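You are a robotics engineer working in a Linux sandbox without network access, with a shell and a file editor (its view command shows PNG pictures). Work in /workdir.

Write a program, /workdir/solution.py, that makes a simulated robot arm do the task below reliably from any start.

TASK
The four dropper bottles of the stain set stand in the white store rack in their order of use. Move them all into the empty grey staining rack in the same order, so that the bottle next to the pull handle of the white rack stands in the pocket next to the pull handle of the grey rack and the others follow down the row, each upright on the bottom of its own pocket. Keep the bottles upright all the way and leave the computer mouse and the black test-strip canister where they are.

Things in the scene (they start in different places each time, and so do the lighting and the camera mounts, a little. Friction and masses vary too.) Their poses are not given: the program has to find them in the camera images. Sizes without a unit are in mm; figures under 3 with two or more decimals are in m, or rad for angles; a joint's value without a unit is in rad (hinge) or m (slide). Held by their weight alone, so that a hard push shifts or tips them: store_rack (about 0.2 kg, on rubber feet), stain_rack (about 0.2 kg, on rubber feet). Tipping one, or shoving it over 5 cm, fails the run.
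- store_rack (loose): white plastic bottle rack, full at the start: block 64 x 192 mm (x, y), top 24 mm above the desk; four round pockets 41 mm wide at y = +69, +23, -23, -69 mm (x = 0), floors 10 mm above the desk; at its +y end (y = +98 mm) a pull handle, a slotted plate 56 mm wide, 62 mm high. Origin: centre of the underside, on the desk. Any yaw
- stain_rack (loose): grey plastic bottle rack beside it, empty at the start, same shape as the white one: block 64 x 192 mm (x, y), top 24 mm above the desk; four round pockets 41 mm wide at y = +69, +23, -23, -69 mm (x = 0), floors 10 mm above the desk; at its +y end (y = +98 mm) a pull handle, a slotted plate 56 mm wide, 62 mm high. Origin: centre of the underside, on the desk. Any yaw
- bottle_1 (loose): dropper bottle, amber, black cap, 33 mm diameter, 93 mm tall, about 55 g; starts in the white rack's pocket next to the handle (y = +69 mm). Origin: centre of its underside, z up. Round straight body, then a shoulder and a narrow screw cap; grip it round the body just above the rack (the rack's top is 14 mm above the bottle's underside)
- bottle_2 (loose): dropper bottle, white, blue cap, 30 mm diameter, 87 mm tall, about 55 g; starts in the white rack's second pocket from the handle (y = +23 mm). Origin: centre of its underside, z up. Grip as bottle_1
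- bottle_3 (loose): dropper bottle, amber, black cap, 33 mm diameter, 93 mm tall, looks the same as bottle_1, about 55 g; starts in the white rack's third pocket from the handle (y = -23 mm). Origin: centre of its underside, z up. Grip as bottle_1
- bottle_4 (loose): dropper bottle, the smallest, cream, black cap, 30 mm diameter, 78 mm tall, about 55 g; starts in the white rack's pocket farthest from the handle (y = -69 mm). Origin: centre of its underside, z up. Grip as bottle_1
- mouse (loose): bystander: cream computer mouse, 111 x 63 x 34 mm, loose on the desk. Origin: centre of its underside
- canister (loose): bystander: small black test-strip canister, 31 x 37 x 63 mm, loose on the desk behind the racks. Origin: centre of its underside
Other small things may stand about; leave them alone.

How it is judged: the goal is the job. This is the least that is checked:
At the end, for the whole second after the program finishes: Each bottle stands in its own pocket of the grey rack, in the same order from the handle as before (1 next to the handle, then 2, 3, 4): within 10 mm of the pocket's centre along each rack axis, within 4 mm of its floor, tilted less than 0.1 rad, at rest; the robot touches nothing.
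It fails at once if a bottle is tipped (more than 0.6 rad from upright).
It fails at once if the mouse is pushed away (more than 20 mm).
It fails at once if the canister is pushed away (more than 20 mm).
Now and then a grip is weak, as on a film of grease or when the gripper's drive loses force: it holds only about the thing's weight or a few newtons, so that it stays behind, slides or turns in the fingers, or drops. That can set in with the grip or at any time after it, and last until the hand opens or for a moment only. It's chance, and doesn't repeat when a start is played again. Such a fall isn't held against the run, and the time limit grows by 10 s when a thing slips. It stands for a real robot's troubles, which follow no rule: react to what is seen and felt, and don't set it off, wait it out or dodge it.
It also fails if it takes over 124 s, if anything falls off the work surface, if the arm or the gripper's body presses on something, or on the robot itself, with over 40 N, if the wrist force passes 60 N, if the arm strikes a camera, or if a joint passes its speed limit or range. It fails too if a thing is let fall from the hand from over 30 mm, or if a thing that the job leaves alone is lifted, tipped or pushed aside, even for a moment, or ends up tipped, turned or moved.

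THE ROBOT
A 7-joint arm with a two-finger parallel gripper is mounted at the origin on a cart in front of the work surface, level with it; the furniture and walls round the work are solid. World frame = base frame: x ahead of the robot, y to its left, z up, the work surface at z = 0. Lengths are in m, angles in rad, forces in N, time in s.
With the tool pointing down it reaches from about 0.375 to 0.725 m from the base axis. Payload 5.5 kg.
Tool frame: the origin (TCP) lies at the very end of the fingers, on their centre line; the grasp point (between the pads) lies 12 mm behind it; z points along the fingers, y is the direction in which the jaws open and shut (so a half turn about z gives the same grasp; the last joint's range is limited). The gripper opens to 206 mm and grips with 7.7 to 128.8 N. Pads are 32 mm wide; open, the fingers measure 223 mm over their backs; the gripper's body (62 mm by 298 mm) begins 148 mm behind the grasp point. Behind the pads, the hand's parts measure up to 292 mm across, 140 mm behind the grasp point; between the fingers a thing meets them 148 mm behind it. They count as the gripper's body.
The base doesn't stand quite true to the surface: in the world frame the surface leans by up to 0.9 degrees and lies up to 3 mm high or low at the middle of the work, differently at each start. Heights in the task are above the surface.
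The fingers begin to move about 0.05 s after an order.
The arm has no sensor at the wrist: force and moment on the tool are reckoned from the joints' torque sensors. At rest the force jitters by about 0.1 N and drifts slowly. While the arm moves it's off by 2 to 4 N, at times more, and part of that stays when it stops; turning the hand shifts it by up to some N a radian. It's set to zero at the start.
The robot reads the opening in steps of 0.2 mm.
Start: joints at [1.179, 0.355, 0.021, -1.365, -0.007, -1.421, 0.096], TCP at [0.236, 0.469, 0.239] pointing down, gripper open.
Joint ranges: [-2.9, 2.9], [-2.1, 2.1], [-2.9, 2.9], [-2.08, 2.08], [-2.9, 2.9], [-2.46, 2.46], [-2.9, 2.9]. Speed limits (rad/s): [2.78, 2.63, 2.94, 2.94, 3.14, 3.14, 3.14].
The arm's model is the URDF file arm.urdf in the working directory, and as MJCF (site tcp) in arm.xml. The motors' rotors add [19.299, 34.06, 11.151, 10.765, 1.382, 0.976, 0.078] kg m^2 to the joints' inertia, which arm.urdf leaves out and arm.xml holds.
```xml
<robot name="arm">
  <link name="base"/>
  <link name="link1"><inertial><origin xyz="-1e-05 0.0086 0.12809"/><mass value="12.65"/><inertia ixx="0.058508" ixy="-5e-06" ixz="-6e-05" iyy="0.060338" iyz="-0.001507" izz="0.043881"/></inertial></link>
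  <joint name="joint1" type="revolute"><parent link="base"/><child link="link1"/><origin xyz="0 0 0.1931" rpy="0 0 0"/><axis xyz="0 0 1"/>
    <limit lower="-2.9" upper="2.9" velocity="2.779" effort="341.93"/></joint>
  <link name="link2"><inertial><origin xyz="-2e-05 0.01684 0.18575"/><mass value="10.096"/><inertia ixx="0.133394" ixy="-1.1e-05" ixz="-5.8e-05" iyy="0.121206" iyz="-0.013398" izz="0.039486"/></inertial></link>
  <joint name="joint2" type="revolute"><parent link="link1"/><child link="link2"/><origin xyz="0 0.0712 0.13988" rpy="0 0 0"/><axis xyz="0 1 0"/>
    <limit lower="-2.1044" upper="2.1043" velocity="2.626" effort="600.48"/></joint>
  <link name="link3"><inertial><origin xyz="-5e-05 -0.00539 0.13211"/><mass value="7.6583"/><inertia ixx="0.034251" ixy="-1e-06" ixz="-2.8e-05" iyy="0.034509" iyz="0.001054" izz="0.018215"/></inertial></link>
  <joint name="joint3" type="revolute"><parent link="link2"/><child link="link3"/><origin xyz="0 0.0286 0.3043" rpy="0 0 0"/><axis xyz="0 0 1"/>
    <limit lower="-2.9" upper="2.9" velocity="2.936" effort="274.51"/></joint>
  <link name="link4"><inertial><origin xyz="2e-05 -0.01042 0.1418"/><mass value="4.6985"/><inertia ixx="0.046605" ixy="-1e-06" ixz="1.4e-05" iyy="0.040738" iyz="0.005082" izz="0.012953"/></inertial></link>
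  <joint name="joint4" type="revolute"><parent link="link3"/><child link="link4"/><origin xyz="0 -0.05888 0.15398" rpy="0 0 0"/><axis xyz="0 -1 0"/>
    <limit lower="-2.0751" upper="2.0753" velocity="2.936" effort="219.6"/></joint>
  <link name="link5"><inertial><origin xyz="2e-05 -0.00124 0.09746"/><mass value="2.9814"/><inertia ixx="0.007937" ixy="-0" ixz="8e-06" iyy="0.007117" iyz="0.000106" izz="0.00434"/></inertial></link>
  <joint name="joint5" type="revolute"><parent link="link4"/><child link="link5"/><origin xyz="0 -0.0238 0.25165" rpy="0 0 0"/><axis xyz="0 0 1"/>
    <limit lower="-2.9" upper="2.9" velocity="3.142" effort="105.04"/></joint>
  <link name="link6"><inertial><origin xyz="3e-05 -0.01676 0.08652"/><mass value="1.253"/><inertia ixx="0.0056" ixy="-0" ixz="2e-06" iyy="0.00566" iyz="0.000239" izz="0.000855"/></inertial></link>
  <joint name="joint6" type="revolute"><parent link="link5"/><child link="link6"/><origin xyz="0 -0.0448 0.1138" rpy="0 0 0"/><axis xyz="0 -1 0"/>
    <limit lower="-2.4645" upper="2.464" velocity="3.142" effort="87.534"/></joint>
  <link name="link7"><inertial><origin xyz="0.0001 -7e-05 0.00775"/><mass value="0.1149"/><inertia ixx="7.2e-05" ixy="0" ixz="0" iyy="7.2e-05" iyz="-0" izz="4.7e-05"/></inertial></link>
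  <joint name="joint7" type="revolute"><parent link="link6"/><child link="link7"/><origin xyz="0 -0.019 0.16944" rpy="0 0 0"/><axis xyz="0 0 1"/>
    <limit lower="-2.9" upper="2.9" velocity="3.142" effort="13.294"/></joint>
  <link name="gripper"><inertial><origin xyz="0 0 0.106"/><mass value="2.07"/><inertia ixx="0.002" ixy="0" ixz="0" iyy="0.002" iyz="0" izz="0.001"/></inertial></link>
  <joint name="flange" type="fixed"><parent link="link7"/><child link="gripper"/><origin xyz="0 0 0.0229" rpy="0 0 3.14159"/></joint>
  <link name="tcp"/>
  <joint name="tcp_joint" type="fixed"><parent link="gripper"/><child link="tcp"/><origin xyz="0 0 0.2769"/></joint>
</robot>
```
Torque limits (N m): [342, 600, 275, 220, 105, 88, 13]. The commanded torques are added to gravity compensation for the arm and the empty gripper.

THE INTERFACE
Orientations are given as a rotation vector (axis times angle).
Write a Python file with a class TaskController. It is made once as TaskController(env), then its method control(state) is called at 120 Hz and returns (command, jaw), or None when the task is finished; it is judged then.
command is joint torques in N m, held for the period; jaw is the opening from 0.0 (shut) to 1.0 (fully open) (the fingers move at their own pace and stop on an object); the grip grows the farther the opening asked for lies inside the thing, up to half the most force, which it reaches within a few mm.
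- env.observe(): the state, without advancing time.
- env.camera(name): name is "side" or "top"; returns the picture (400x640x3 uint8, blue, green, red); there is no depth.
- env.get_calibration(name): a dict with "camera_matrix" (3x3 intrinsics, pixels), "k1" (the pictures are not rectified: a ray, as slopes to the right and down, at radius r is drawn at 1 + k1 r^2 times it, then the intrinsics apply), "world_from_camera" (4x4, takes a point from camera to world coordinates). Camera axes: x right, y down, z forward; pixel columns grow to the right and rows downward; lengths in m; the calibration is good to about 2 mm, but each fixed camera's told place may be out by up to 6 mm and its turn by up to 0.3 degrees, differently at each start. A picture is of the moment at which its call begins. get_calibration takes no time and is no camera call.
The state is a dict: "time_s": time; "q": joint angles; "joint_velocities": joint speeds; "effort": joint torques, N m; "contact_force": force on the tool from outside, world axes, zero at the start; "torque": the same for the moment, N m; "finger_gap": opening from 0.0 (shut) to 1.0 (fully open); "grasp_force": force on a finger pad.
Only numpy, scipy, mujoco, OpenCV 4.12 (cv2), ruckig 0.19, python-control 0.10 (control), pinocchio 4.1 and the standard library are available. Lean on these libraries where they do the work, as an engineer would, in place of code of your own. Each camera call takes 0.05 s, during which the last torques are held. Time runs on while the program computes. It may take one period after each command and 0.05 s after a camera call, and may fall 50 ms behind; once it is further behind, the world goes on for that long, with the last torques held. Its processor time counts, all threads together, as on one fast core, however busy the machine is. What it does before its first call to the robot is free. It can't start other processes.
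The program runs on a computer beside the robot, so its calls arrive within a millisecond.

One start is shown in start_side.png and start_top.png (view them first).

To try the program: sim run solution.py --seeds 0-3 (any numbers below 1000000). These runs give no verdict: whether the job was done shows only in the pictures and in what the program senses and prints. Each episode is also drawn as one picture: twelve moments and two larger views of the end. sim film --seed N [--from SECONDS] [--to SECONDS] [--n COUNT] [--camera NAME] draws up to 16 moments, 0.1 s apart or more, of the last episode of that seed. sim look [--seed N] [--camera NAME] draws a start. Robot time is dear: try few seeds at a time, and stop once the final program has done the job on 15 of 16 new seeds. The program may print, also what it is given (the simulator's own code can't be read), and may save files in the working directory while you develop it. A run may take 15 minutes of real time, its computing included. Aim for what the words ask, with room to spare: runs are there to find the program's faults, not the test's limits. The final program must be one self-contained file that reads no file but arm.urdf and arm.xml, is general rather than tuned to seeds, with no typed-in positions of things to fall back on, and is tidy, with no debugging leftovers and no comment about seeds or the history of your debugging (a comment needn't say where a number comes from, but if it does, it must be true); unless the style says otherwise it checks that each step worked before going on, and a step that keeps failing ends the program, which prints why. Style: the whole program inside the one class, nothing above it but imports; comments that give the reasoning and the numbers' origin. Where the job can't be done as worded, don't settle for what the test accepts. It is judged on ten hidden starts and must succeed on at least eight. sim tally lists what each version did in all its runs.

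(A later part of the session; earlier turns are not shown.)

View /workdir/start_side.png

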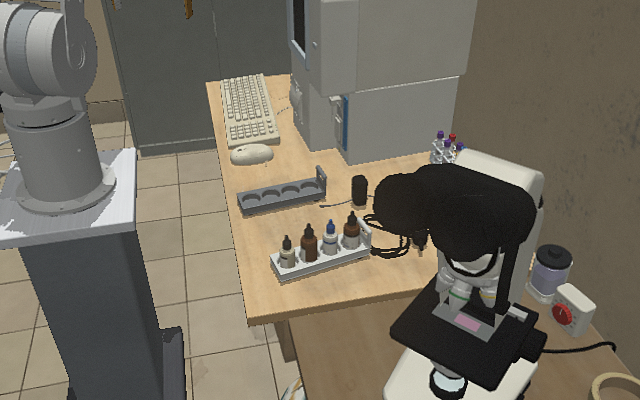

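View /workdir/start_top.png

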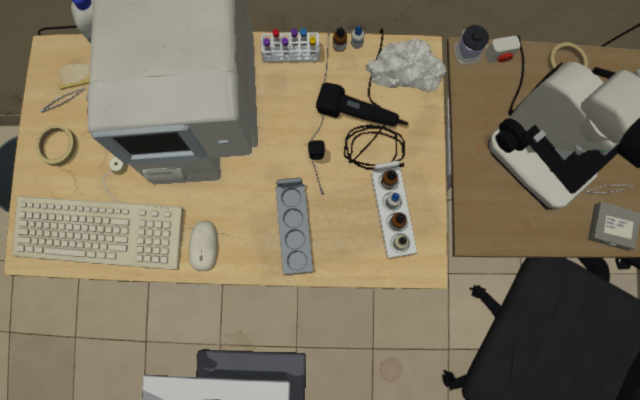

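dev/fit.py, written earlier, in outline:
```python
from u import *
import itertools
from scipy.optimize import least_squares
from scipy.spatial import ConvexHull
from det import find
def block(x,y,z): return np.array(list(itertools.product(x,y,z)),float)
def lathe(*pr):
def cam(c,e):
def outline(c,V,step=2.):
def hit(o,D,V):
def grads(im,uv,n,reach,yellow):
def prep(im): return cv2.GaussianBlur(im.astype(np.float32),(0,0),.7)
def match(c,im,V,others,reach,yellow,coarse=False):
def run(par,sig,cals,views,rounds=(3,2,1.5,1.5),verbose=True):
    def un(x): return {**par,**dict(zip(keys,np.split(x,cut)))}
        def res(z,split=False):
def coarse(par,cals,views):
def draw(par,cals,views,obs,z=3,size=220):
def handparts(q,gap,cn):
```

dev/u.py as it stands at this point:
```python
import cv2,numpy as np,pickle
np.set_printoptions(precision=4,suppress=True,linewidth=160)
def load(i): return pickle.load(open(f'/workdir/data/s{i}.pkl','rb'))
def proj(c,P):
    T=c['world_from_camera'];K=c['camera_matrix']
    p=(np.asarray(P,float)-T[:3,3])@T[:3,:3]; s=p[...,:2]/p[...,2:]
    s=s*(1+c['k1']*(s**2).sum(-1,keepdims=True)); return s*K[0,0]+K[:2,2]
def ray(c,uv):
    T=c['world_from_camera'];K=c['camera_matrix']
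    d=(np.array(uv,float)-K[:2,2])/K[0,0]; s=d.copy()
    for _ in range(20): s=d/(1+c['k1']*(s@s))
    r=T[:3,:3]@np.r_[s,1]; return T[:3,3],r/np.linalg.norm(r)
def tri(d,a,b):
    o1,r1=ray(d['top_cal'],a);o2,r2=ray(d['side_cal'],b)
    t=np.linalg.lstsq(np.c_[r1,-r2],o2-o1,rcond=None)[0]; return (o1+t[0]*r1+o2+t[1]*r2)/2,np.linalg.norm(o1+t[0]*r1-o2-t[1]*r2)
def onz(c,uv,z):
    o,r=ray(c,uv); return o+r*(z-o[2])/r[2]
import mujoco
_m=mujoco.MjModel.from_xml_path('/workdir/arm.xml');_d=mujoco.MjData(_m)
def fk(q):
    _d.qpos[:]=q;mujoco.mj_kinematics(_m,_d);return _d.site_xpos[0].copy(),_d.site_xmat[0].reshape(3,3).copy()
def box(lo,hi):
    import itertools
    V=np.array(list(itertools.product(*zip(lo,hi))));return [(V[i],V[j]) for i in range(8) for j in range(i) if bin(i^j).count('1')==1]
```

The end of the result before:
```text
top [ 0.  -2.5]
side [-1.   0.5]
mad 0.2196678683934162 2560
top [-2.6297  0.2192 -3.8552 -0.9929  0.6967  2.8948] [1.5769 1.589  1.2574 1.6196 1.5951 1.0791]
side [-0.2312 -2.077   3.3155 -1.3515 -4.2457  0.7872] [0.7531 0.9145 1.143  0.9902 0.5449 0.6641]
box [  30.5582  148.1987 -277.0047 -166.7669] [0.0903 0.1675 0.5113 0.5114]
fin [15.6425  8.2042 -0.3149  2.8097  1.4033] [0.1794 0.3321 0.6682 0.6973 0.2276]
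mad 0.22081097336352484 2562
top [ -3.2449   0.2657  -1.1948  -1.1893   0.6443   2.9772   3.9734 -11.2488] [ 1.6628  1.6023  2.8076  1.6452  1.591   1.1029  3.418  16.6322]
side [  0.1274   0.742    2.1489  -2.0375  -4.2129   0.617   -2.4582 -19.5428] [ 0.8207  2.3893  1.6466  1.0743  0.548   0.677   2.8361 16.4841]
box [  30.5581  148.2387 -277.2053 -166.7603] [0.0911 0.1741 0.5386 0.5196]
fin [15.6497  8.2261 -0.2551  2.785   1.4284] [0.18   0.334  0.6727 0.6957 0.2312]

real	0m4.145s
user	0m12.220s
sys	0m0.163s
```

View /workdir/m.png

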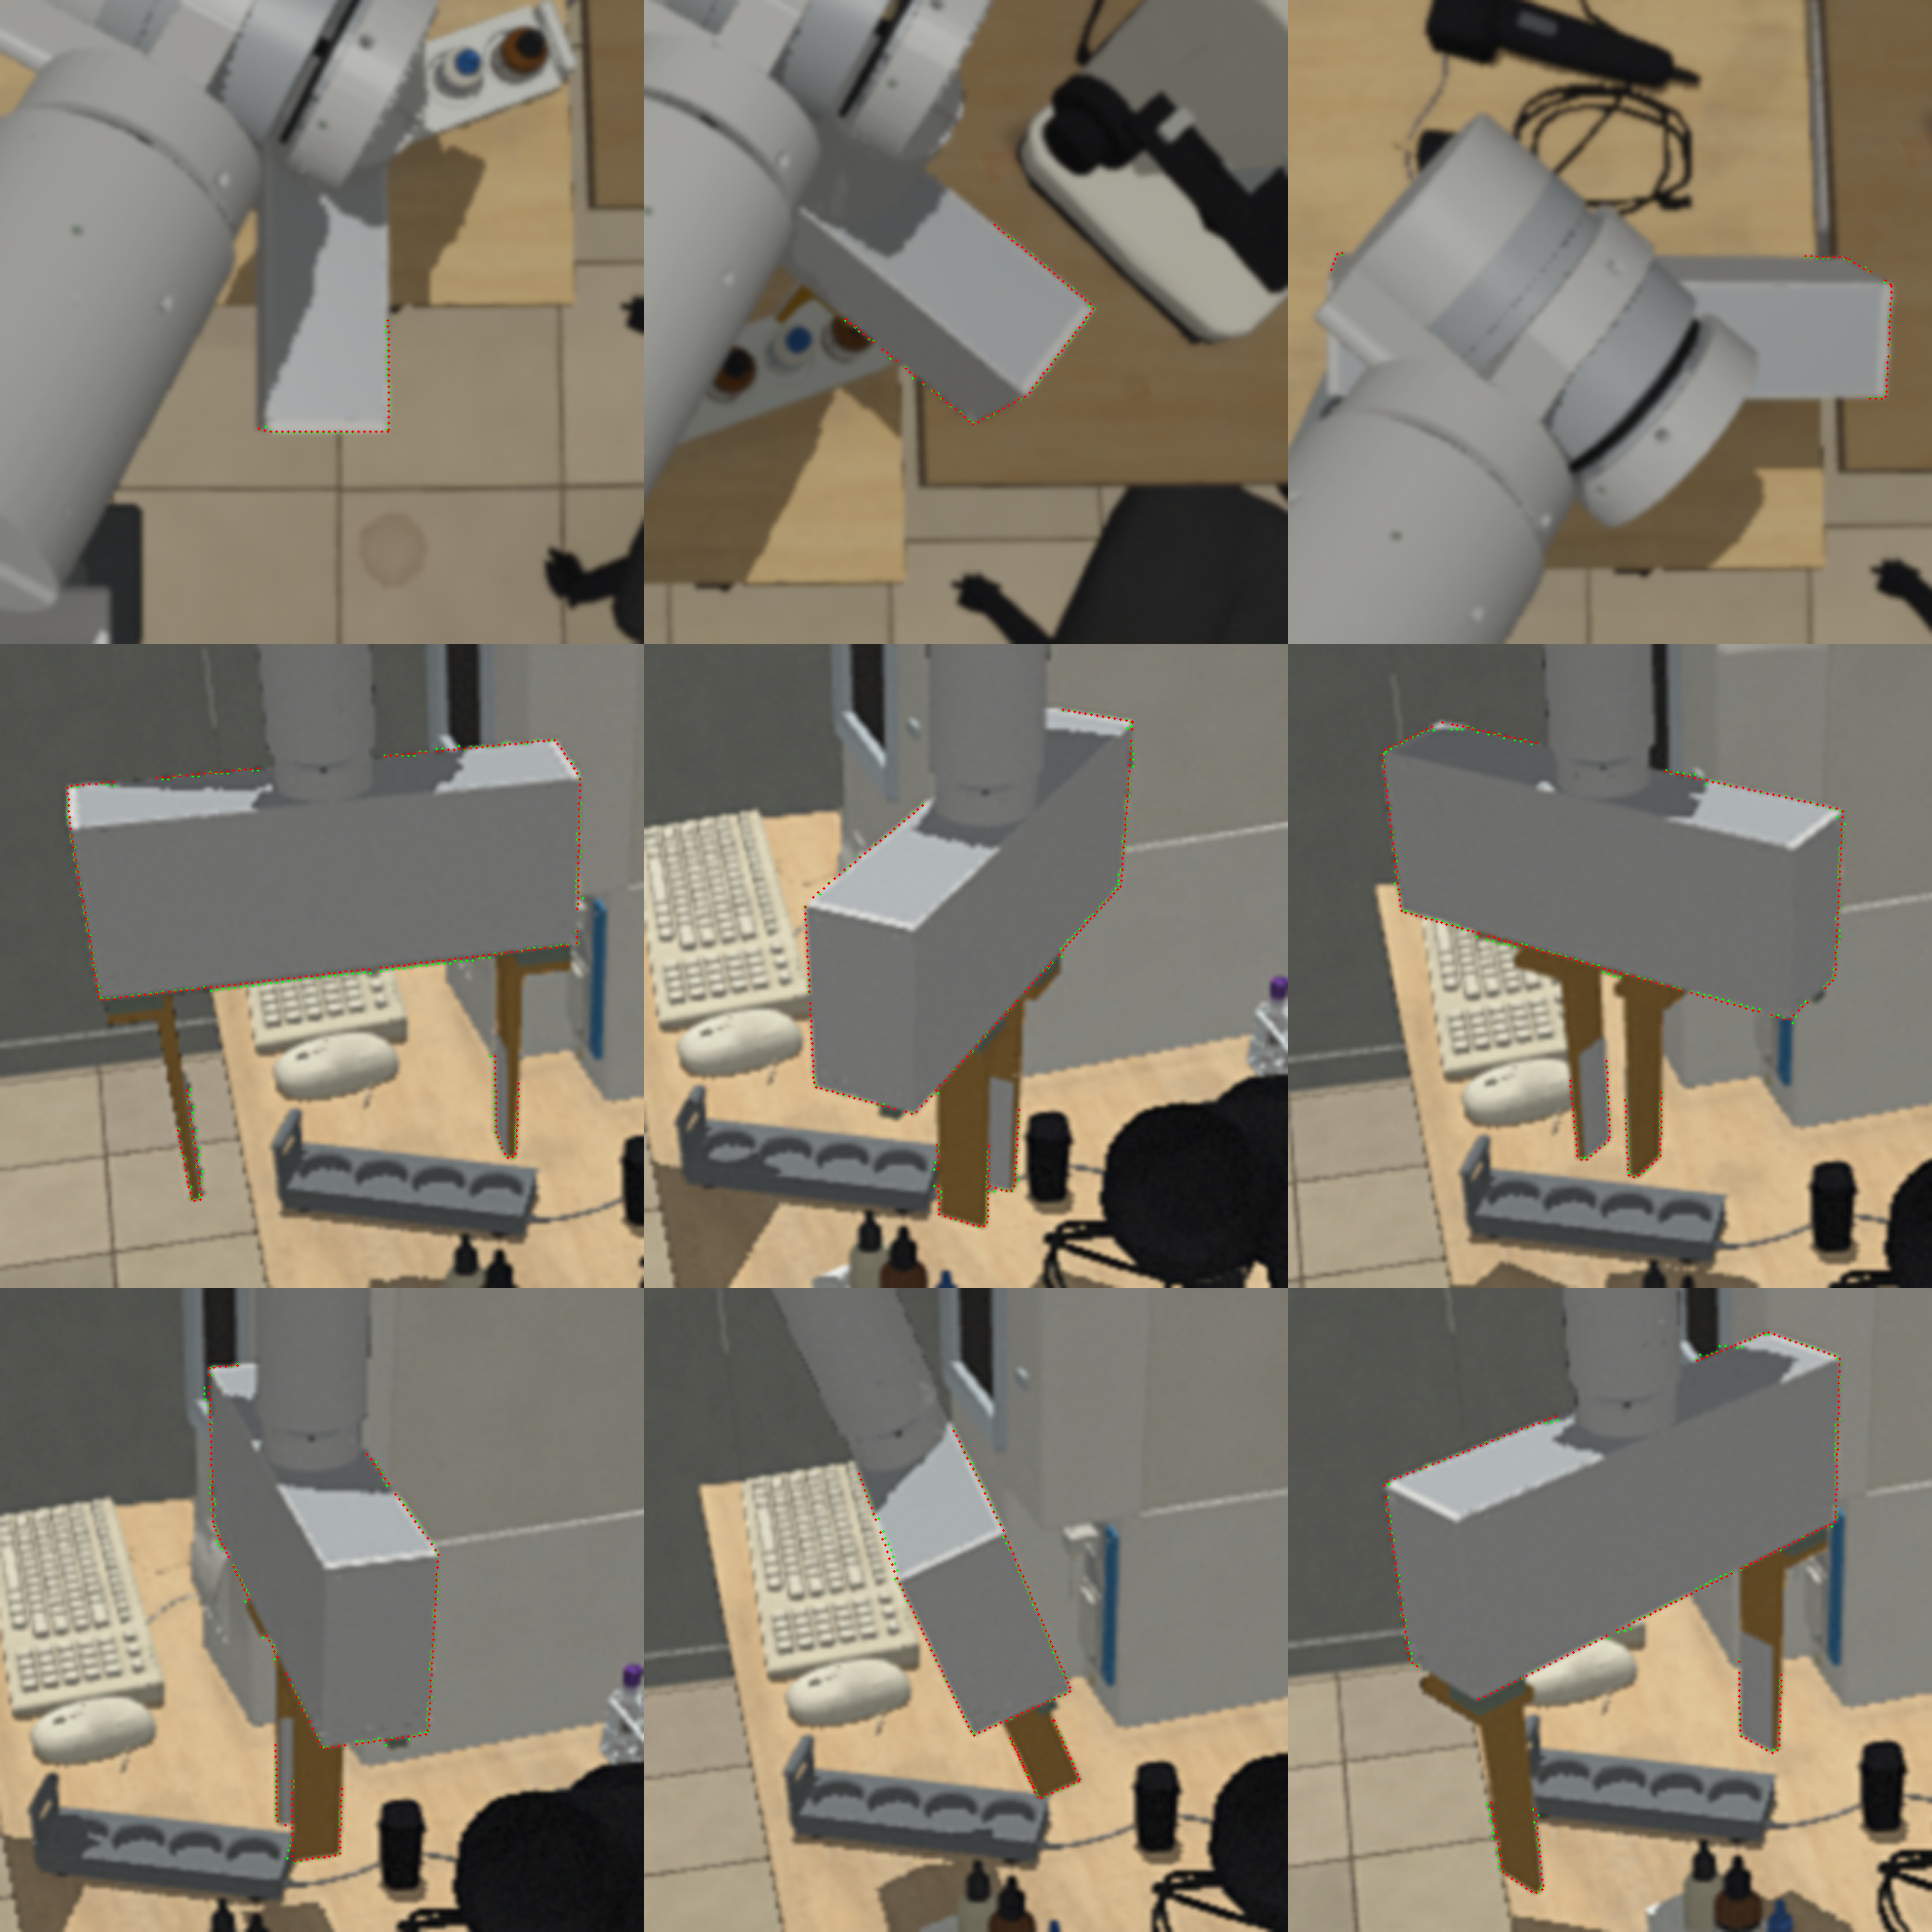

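```bash
cd /workdir/dev; export OPENBLAS_NUM_THREADS=1; cat > fit2.py <<'E'
from fit import *
from scipy.spatial.transform import Rotation as Rot
import sys
PY=[.069,.023,-.023,-.069];RAD=[.0165,.015,.0165,.015];H=[.093,.087,.093,.078];KIND=['b0','b1','b0','b3']
def frame(par,x,y,yaw):
    h,sx,sy=par['desk'];c,s=np.cos(yaw),np.sin(yaw)
    return np.array([[1,0,-sx],[0,1,-sy],[sx,sy,1]])@np.array([[c,-s,0],[s,c,0],[0,0,1]]),np.array([x,y,h+sx*(x-.5)+sy*(y+.27)])
def scene(cn):
  def fn(par):
    o=[];hx,y0,y1,z0,hw,ha,hb,hz=par['rack']
    for k in('W','G'):
        R,p=frame(par,*par[k])
        o.append((block([-hx,hx],[y0,y1],[z0,.024])@R.T+p,2))
        o.append((block([-hw,hw],[ha,hb],[.004,hz])@R.T+p,2))
    R,p=frame(par,*par['W'])
    for i in range(4):
        b=p+R@np.r_[par['off'][2*i:2*i+2]+[0,PY[i]],.01];r,zs,zn,rc,zc,zt=par[KIND[i]]
        o.append((lathe((r,0),(r,zs),(rc+.002,zn))@R.T+b,1))
        o.append((lathe((rc,zn),(rc,zc),(.003,zc+.006))@R.T+b,1))
        o.append((lathe((.003,zc),(.0025,zt))@R.T+b,1 if cn=='side' else 0))
    return o
  return fn
def init(d):
    o,_=find(d);par=dict(top=np.zeros(6),side=np.zeros(6),desk=np.zeros(3),off=np.zeros(8),rack=np.array([.032,-.096,.096,.004,.028,.095,.101,.062]),
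      b0=np.array([.0165,.052,.060,.009,.077,.093]),b1=np.array([.015,.048,.056,.008,.072,.087]),b3=np.array([.015,.042,.049,.008,.064,.078]))
    im=prep(d['top']);best=[]
    for k in(0,1):
      for f in(-1,1):
        yaw=o[k,2]+f*np.pi/2;R,p=frame(par,*o[k,:2],yaw);u=proj(d['top_cal'],p+R@[0,.023,.085]).round().astype(int)
        w=im[u[1]-4:u[1]+5,u[0]-4:u[0]+5];best.append(((w[...,0]-w[...,2]).max(),k,yaw))
    best.sort(reverse=True);_,k,yaw=best[0];par['W']=np.r_[o[k,:2],yaw];par['G']=np.r_[o[1-k,:2],o[1-k,2]+np.pi/2]
    return par,[round(float(b[0])) for b in best]
flip={0:1,1:1,2:0,3:1,4:1,5:0,6:1,7:0,8:1,9:0,10:0,11:1}
def job(s):
    d=load(s);par,b=init(d);cals={c:d[c+'_cal'] for c in('top','side')}
    hd={0:(-1,0),1:(1,0),2:(0,-1),3:(1,0),4:(1,0),5:(0,-1),6:(1,0),7:(-1,0),8:(1,0),9:(-1,0),10:(-1,0),11:(1,0)}[s]
    if np.dot([-np.sin(par['G'][2]),np.cos(par['G'][2])],hd)<0: par['G'][2]+=np.pi
    views=[(c,prep(d[c]),scene(c)) for c in('top','side')]
    coarse(par,cals,views)
    cs=np.r_[[.003]*3,[.0025]*3]
    sig=dict(top=cs,side=cs,desk=[.002,.008,.008],W=[.01,.01,.1],G=[.01,.01,.1],off=[.002]*8)
    par,sd,obs=run(par,sig,cals,views,(3,2),False)
    sig.update(rack=[.003]*8,b0=[.003]*6,b1=[.003]*6,b3=[.003]*6)
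    par,sd,obs=run(par,sig,cals,views,(2,2,1.5))
    return par,b,draw(par,cals,views,obs,4,190)
if __name__=='__main__':
    from multiprocessing import Pool
    out=Pool(4).map(job,range(12))
    for k in('rack','b0','b1','b3','off','desk'):
        A=np.array([o[0][k] for o in out])*1e3;print(k,np.median(A,0).round(1),A.std(0).round(1))
    print([o[1] for o in out]); print(np.array([o[0]['off'] for o in out]).round(4)*1e3)
    cv2.imwrite('../m.png',np.vstack([np.hstack(out[i][2]) for i in(2,5)]))
E
time python3 fit2.py
```

View /workdir/m.png

```text
top [-9. -6.]
side [ -9.5 -10. ]
mad 0.43917973640947894 86
top [ -1.5 -10. ]
side [3.5 9.5]
mad 0.4287063463739286 90
top [ 3.5 -9. ]
side [10. -4.]
mad 0.4807532247106528 112
top [ 0.5 -6.5]
side [-1.  3.]
mad 0.4564731767777804 124
top [-3.  0.]
side [1. 7.]
mad 0.46801042374382973 138
top [9.5 3. ]
side [ 3.  -8.5]
mad 0.37972927993692485 117
top [10.  7.]
side [-10.  -9.]
mad 0.425181544823638 95
top [-6. -6.]
side [10.   8.5]
mad 0.4756168597544258 105
top [-0.5  0.5]
side [-10.  -1.]
mad 0.406652662174822 76
top [ -3.5 -10. ]
side [ 1. -6.]
mad 0.5081237819799251 126
top [ 9.5 -8. ]
side [4.5 1. ]
mad 0.36463734765766637 155
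top [  2. -10.]
side [  6. -10.]
mad 0.4964113170066458 119
rack [ 31.7 -96.   96.    4.   28.6  95.  101.1  62. ] [1.  0.5 0.1 1.1 0.8 0.4 0.8 0.3]
b0 [16.6 51.9 60.2 10.5 77.2 93. ] [0.7 0.4 0.6 1.7 1.  0.5]
b1 [14.5 48.1 56.   8.5 72.  87. ] [1.5 0.4 0.3 1.1 0.4 0.2]
b3 [15.4 42.1 49.   8.7 64.  78. ] [1.  0.4 0.4 1.1 0.7 0.4]
off [ 0.1 -0.5  0.4 -0.9 -0.4  0.5  0.6  0. ] [0.8 1.2 1.3 1.  1.2 1.  0.6 0.8]
desk [ 0.4 -0.3 -0.9] [1.5 1.6 2.1]
[[5, 5, -1, -5], [0, 0, -8, -14], [0, -1, -2, -3], [4, 4, -5, -5], [6, 5, 1, 0], [2, 2, -2, -3], [5, 5, -5, -5], [5, 5, -2, -2], [5, 4, -2, -3], [-1, -2, -4, -4], [-5, -5, -7, -11], [7, 7, -1, -6]]
[[-0.7 -0.1  0.2 -0.8  0.2 -0.6  0.6  0.4]
 [ 1.2 -1.9  0.6 -0.5 -1.4  2.   0.6 -1.1]
 [ 1.  -0.9 -0.9 -1.  -0.1 -0.4  1.2  0.5]
 [ 0.2 -0.9  2.1  0.8 -2.   1.   0.8  0.4]
 [ 0.  -0.  -0.5 -1.   0.5  1.5 -0.2 -0.3]
 [-0.6  0.7  3.1 -1.7  0.6  0.4 -0.4  0.1]
 [-1.5  1.7  0.1 -1.9 -1.   0.1  0.4 -0.2]
 [-0.6  2.   1.2 -0.3 -1.4 -2.   1.1 -1.8]
 [-0.5 -1.5  0.9 -1.8  2.7  1.5 -0.6  1.4]
 [ 0.7 -1.  -0.2 -0.8 -0.6  0.7  1.   0.7]
 [ 0.2  0.2  0.6 -1.  -1.1  0.9  0.7 -0.1]
 [ 1.4 -2.  -2.2  1.7  0.4  0.2 -0.2 -0.3]]

real	0m15.111s
user	0m56.829s
sys	0m0.697s
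```

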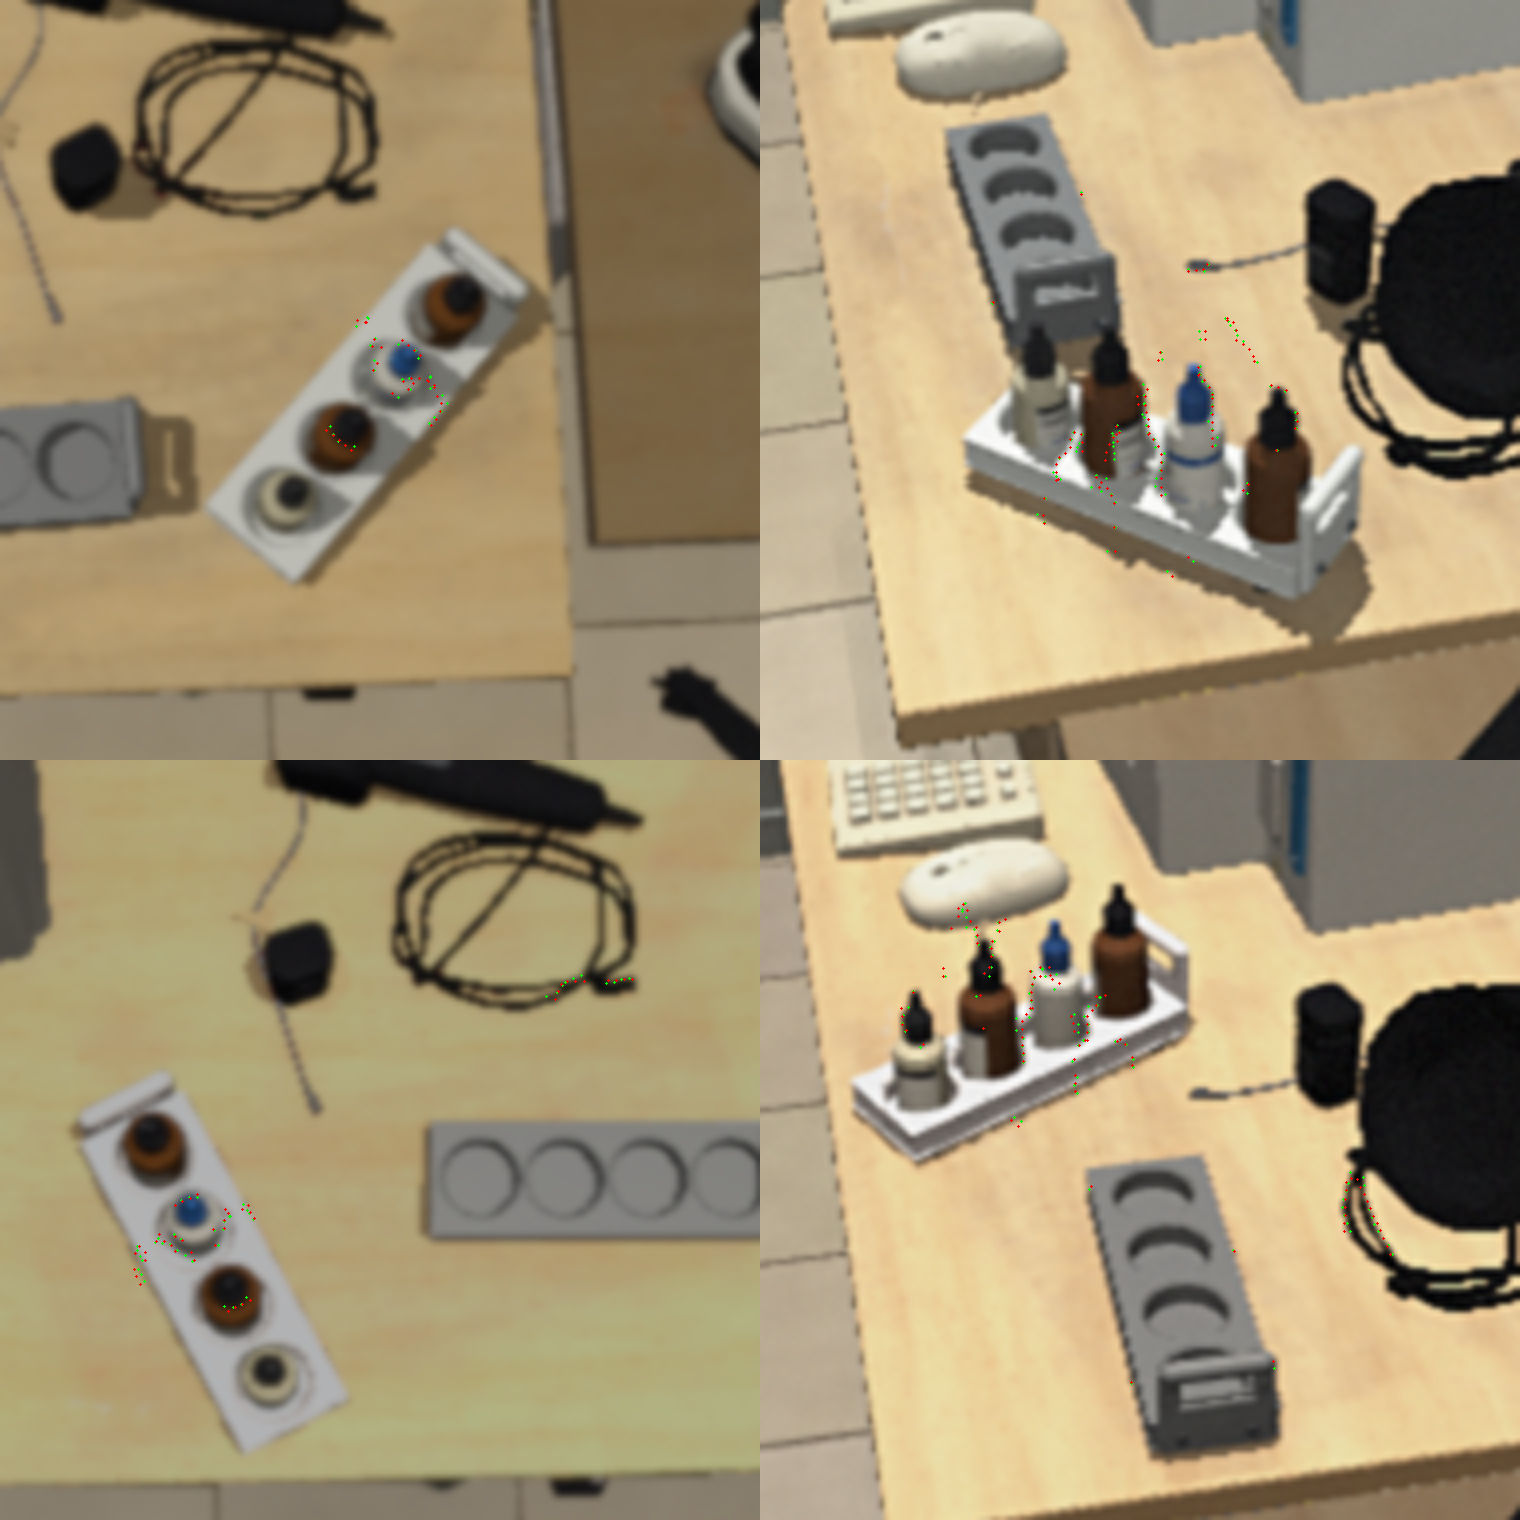

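```bash
cd /workdir/dev; export OPENBLAS_NUM_THREADS=1; sed -i 's/yaw=o\[k,2\]+f\*np.pi\/2/yaw=o[k,2]+(f+1)*np.pi\/2/; s/o\[1-k,2\]+np.pi\/2/o[1-k,2]/' fit2.py; time python3 fit2.py
```

View /workdir/m.png

```text
top [ 0.5 -0.5]
side [2.5 2.5]
mad 0.1908505876756889 659
top [0.  0.5]
side [-2.  -0.5]
mad 0.1996180576453082 637
top [-0.5 -1. ]
side [2.5 1.5]
mad 0.1976311263584286 683
top [0. 0.]
side [-2.5 -0.5]
mad 0.17510592831920754 656
top [1.  2.5]
side [-5.  1.]
mad 0.20365117204418684 685
top [0. 1.]
side [-2.5 -2.5]
mad 0.19784240646237242 681
top [0.5 0.5]
side [4. 4.]
mad 0.21412010885963867 644
top [1. 1.]
side [ 0.5 -2.5]
mad 0.1290728269276392 686
top [-1.  -1.5]
side [-5.  0.]
mad 0.20724168471662227 642
top [0. 0.]
side [-1.5 -1.5]
mad 0.19146368575288247 646
top [-1.  1.]
side [ 1.5 -0.5]
mad 0.2805540825424608 685
top [-1.5  0. ]
side [ 4. -2.]
mad 0.1821299161758284 653
rack [ 32.1 -95.9  95.6   4.4  26.5  94.8 101.4  61.4] [0.3 0.4 0.8 1.7 0.7 1.  0.8 1.3]
b0 [16.4 52.1 61.2  9.8 77.  92.9] [0.1 0.4 0.6 0.6 0.6 0.5]
b1 [15.  47.7 56.2  8.2 72.6 86.9] [0.6 0.5 0.4 0.2 0.5 0.4]
b3 [14.8 41.3 48.6  8.  63.7 77.8] [1.3 0.5 0.6 0.2 0.4 0.3]
off [ 0.2  0.   0.2  0.8  0.1 -0.5 -0.4  0. ] [1.3 1.  1.1 1.1 0.8 1.1 1.  1.1]
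desk [ 0.1 -4.3  3.5] [0.4 4.5 5.9]
[[89, 5, 4, 2], [90, 1, 1, 1], [84, 1, -1, -1], [87, 4, 4, 2], [98, 7, 6, 3], [90, 2, -1, -2], [58, 6, 5, -12], [88, 6, 6, 3], [91, 1, -2, -2], [95, 1, 0, -1], [72, -4, -4, -11], [87, 7, 7, 3]]
[[ 1.1  1.6 -2.3  0.9 -0.4 -1.4 -1.2  0.7]
 [-2.3  0.4  1.  -0.8 -1.1 -0.8 -0.9  0.5]
 [ 0.9  0.2 -0.1 -0.6  0.5 -1.  -0.1  1. ]
 [-1.3 -0.1 -0.9  1.2 -0.5  1.4  0.8 -0.2]
 [-0.8  1.  -0.5  1.2  1.1 -1.4  1.  -0. ]
 [ 1.8 -0.3  1.4  0.9 -0.4  0.6 -1.   0.8]
 [-1.6 -1.8  1.4  1.3 -0.8  1.5 -2.  -1.5]
 [-0.7 -1.9 -0.6 -0.7  0.6 -0.3 -0.9 -0.3]
 [ 1.1 -1.3  0.7  0.6  1.5  0.6  0.1 -0.5]
 [-0.2  0.1  1.6  2.3  1.3 -0.6  1.   2.8]
 [ 1.8  0.7  0.1  0.3  0.3 -2.2  0.9 -1.4]
 [ 0.7 -0.8  0.3 -2.  -0.2  0.7 -0.7  0. ]]

real	0m15.252s
user	0m58.176s
sys	0m0.579s
```

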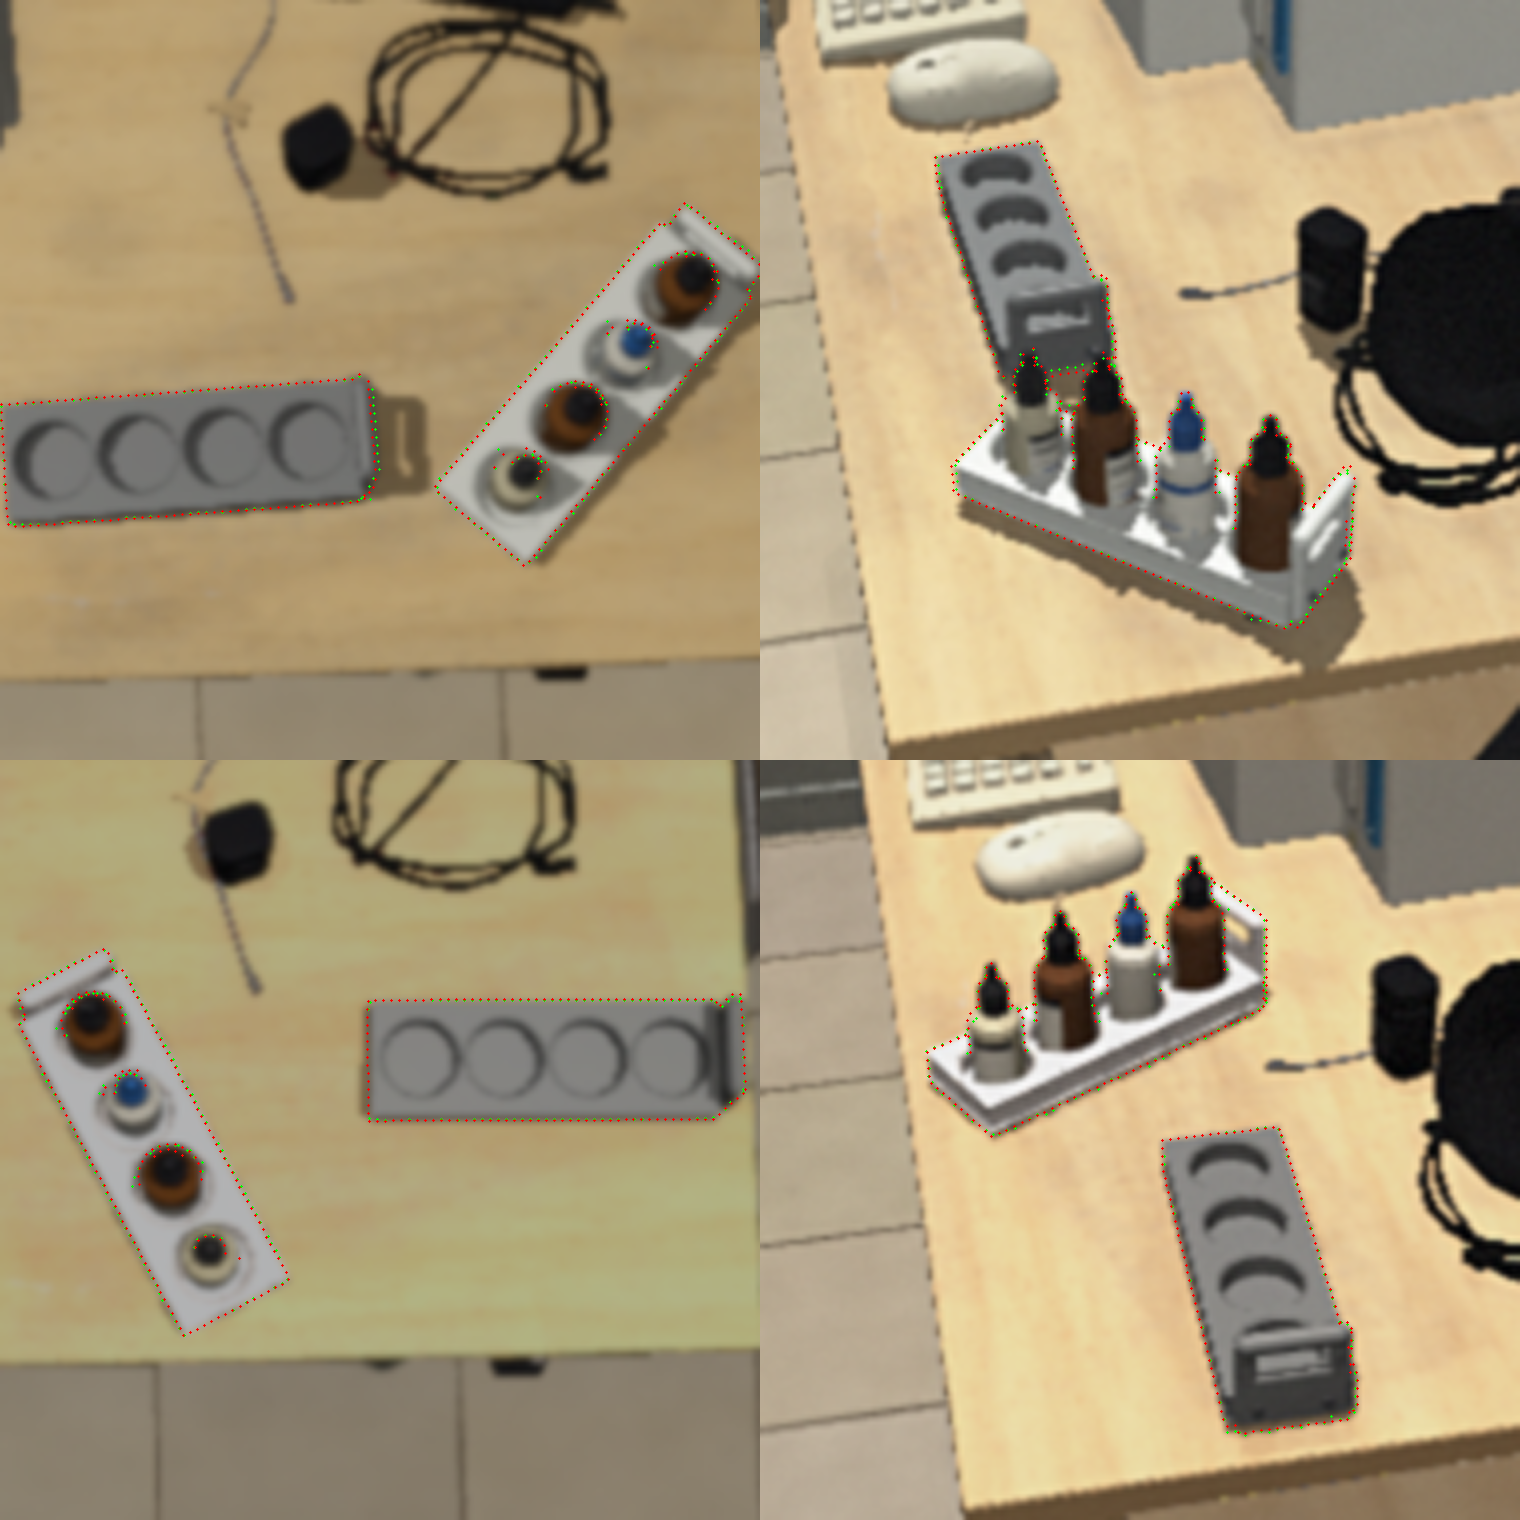

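```bash
cd /workdir/dev; export OPENBLAS_NUM_THREADS=1; python3 -c "
from u import *
import u
from scipy.spatial.transform import Rotation as Rot
m,d=u._m,u._d
def ik(p,R):
    q=np.array([np.arctan2(p[1],p[0]),.6,0,-1.7,0,-.85,0]);idx=[0,1,3,4,5,6]
    for _ in range(60):
        p0,R0=fk(q);mujoco.mj_comPos(m,d);J=np.zeros((6,7));mujoco.mj_jacSite(m,d,J[:3],J[3:],0)
        e=np.r_[p-p0,Rot.from_matrix(R@R0.T).as_rotvec()];q[idx]+=.5*np.linalg.solve(J[:,idx],e)
    return q
for z in(.034,.125,.3):
  for r in(.39,.43,.5,.58,.72):
    print(z,r,[ik(np.array([r,0,z]),Rot.from_euler('ZYX',[0,t,np.pi]).as_matrix())[[1,3,5]].round(2).tolist() for t in(0,-.2,-.4,.4)])
print(mujoco.mj_multiRay.__doc__)
import ruckig;print([a for a in dir(ruckig)])
"; python3 -c "
from u import *
out=[]
for n,(x0,y0) in (('top',(440,40)),('side',(370,140))):
    d=load(5);im=cv2.resize(d[n][y0:y0+260,x0:x0+200],None,fx=4,fy=4,interpolation=cv2.INTER_CUBIC);out.append((255*(im/255)**.5).astype(np.uint8))
cv2.imwrite('../m.png',np.hstack(out))"
```

View /workdir/m.png

```text
0.034 0.39 [[0.3, -2.08, -0.75], [0.16, -2.35, -0.44], [1.9, -9.93, 15.36], [0.67, -1.57, -1.31]]
0.034 0.43 [[0.37, -1.98, -0.79], [0.23, -2.25, -0.47], [6.17, -3.59, -0.0], [0.74, -1.42, -1.38]]
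0.034 0.5 [[0.49, -1.77, -0.88], [0.35, -2.06, -0.54], [0.26, -2.4, -0.09], [0.88, -1.14, -1.52]]
0.034 0.58 [[0.63, -1.51, -1.0], [0.48, -1.83, -0.63], [0.39, -2.14, -0.22], [1.08, -0.71, -1.75]]
0.034 0.72 [[0.93, -0.92, -1.28], [0.73, -1.35, -0.85], [0.61, -1.7, -0.43], [121.09, -47.45, 115.82]]
0.125 0.39 [[0.17, -1.95, -1.02], [-0.02, -2.2, -0.77], [-0.19, -2.46, -0.49], [0.56, -1.47, -1.51]]
0.125 0.43 [[0.25, -1.85, -1.05], [0.07, -2.11, -0.77], [-0.09, -2.37, -0.47], [0.64, -1.32, -1.57]]
0.125 0.5 [[0.38, -1.65, -1.11], [0.21, -1.93, -0.8], [0.07, -2.21, -0.46], [0.8, -1.03, -1.71]]
0.125 0.58 [[0.54, -1.39, -1.2], [0.37, -1.71, -0.87], [0.23, -2.01, -0.51], [1.04, -0.54, -1.96]]
0.125 0.72 [[0.88, -0.77, -1.49], [0.65, -1.24, -1.05], [0.49, -1.6, -0.65], [0.41, -1.66, -1.46]]
0.3 0.39 [[0.05, -1.58, -1.51], [-0.16, -1.8, -1.3], [-0.36, -2.03, -1.08], [0.47, -1.13, -1.95]]
0.3 0.43 [[0.14, -1.48, -1.52], [-0.07, -1.73, -1.28], [-0.27, -1.97, -1.05], [0.57, -0.97, -2.01]]
0.3 0.5 [[0.29, -1.28, -1.56], [0.09, -1.57, -1.29], [-0.1, -1.84, -1.01], [0.78, -0.58, -2.18]]
0.3 0.58 [[0.49, -1.0, -1.66], [0.26, -1.35, -1.33], [0.07, -1.67, -1.01], [-11.98, -26.23, 10.7]]
0.3 0.72 [[0.91, -0.26, -1.97], [0.61, -0.82, -1.51], [0.38, -1.27, -1.09], [48.63, 115.76, -64.41]]
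mj_multiRay(m: mujoco._structs.MjModel, d: mujoco._structs.MjData, pnt: typing.Annotated[numpy.typing.NDArray[numpy.float64], "[3, 1]"], vec: typing.Annotated[numpy.typing.NDArray[numpy.float64], "[m, 1]"], geomgroup: typing.Annotated[numpy.typing.NDArray[numpy.uint8], "[6, 1]"] | None, flg_static: bool, bodyexclude: typing.SupportsInt | typing.SupportsIndex, geomid: typing.Annotated[numpy.typing.NDArray[numpy.int32], "[m, 1]", "flags.writeable"], dist: typing.Annotated[numpy.typing.NDArray[numpy.float64], "[m, 1]", "flags.writeable"], normal: typing.Annotated[numpy.typing.NDArray[numpy.float64], "[m, 1]", "flags.writeable"] | None, nray: typing.SupportsInt | typing.SupportsIndex, cutoff: typing.SupportsFloat | typing.SupportsIndex) -> None

Intersect multiple rays emanating from a single point, compute normals if given. Similar semantics to mj_ray, but vec, normal and dist are arrays. Geoms further than cutoff are ignored.

['Bound', 'BrakeProfile', 'Continuous', 'ControlInterface', 'Discrete', 'DurationDiscretization', 'Error', 'ErrorExecutionTimeCalculation', 'ErrorInvalidInput', 'ErrorPositionalLimits', 'ErrorSynchronizationCalculation', 'Finished', 'InputParameter', 'No', 'OutputParameter', 'Phase', 'Position', 'Profile', 'Result', 'Ruckig', 'RuckigError', 'Synchronization', 'Time', 'TimeIfNecessary', 'Trajectory', 'Velocity', 'Working', '__doc__', '__file__', '__loader__', '__name__', '__package__', '__spec__', '__version__']
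```

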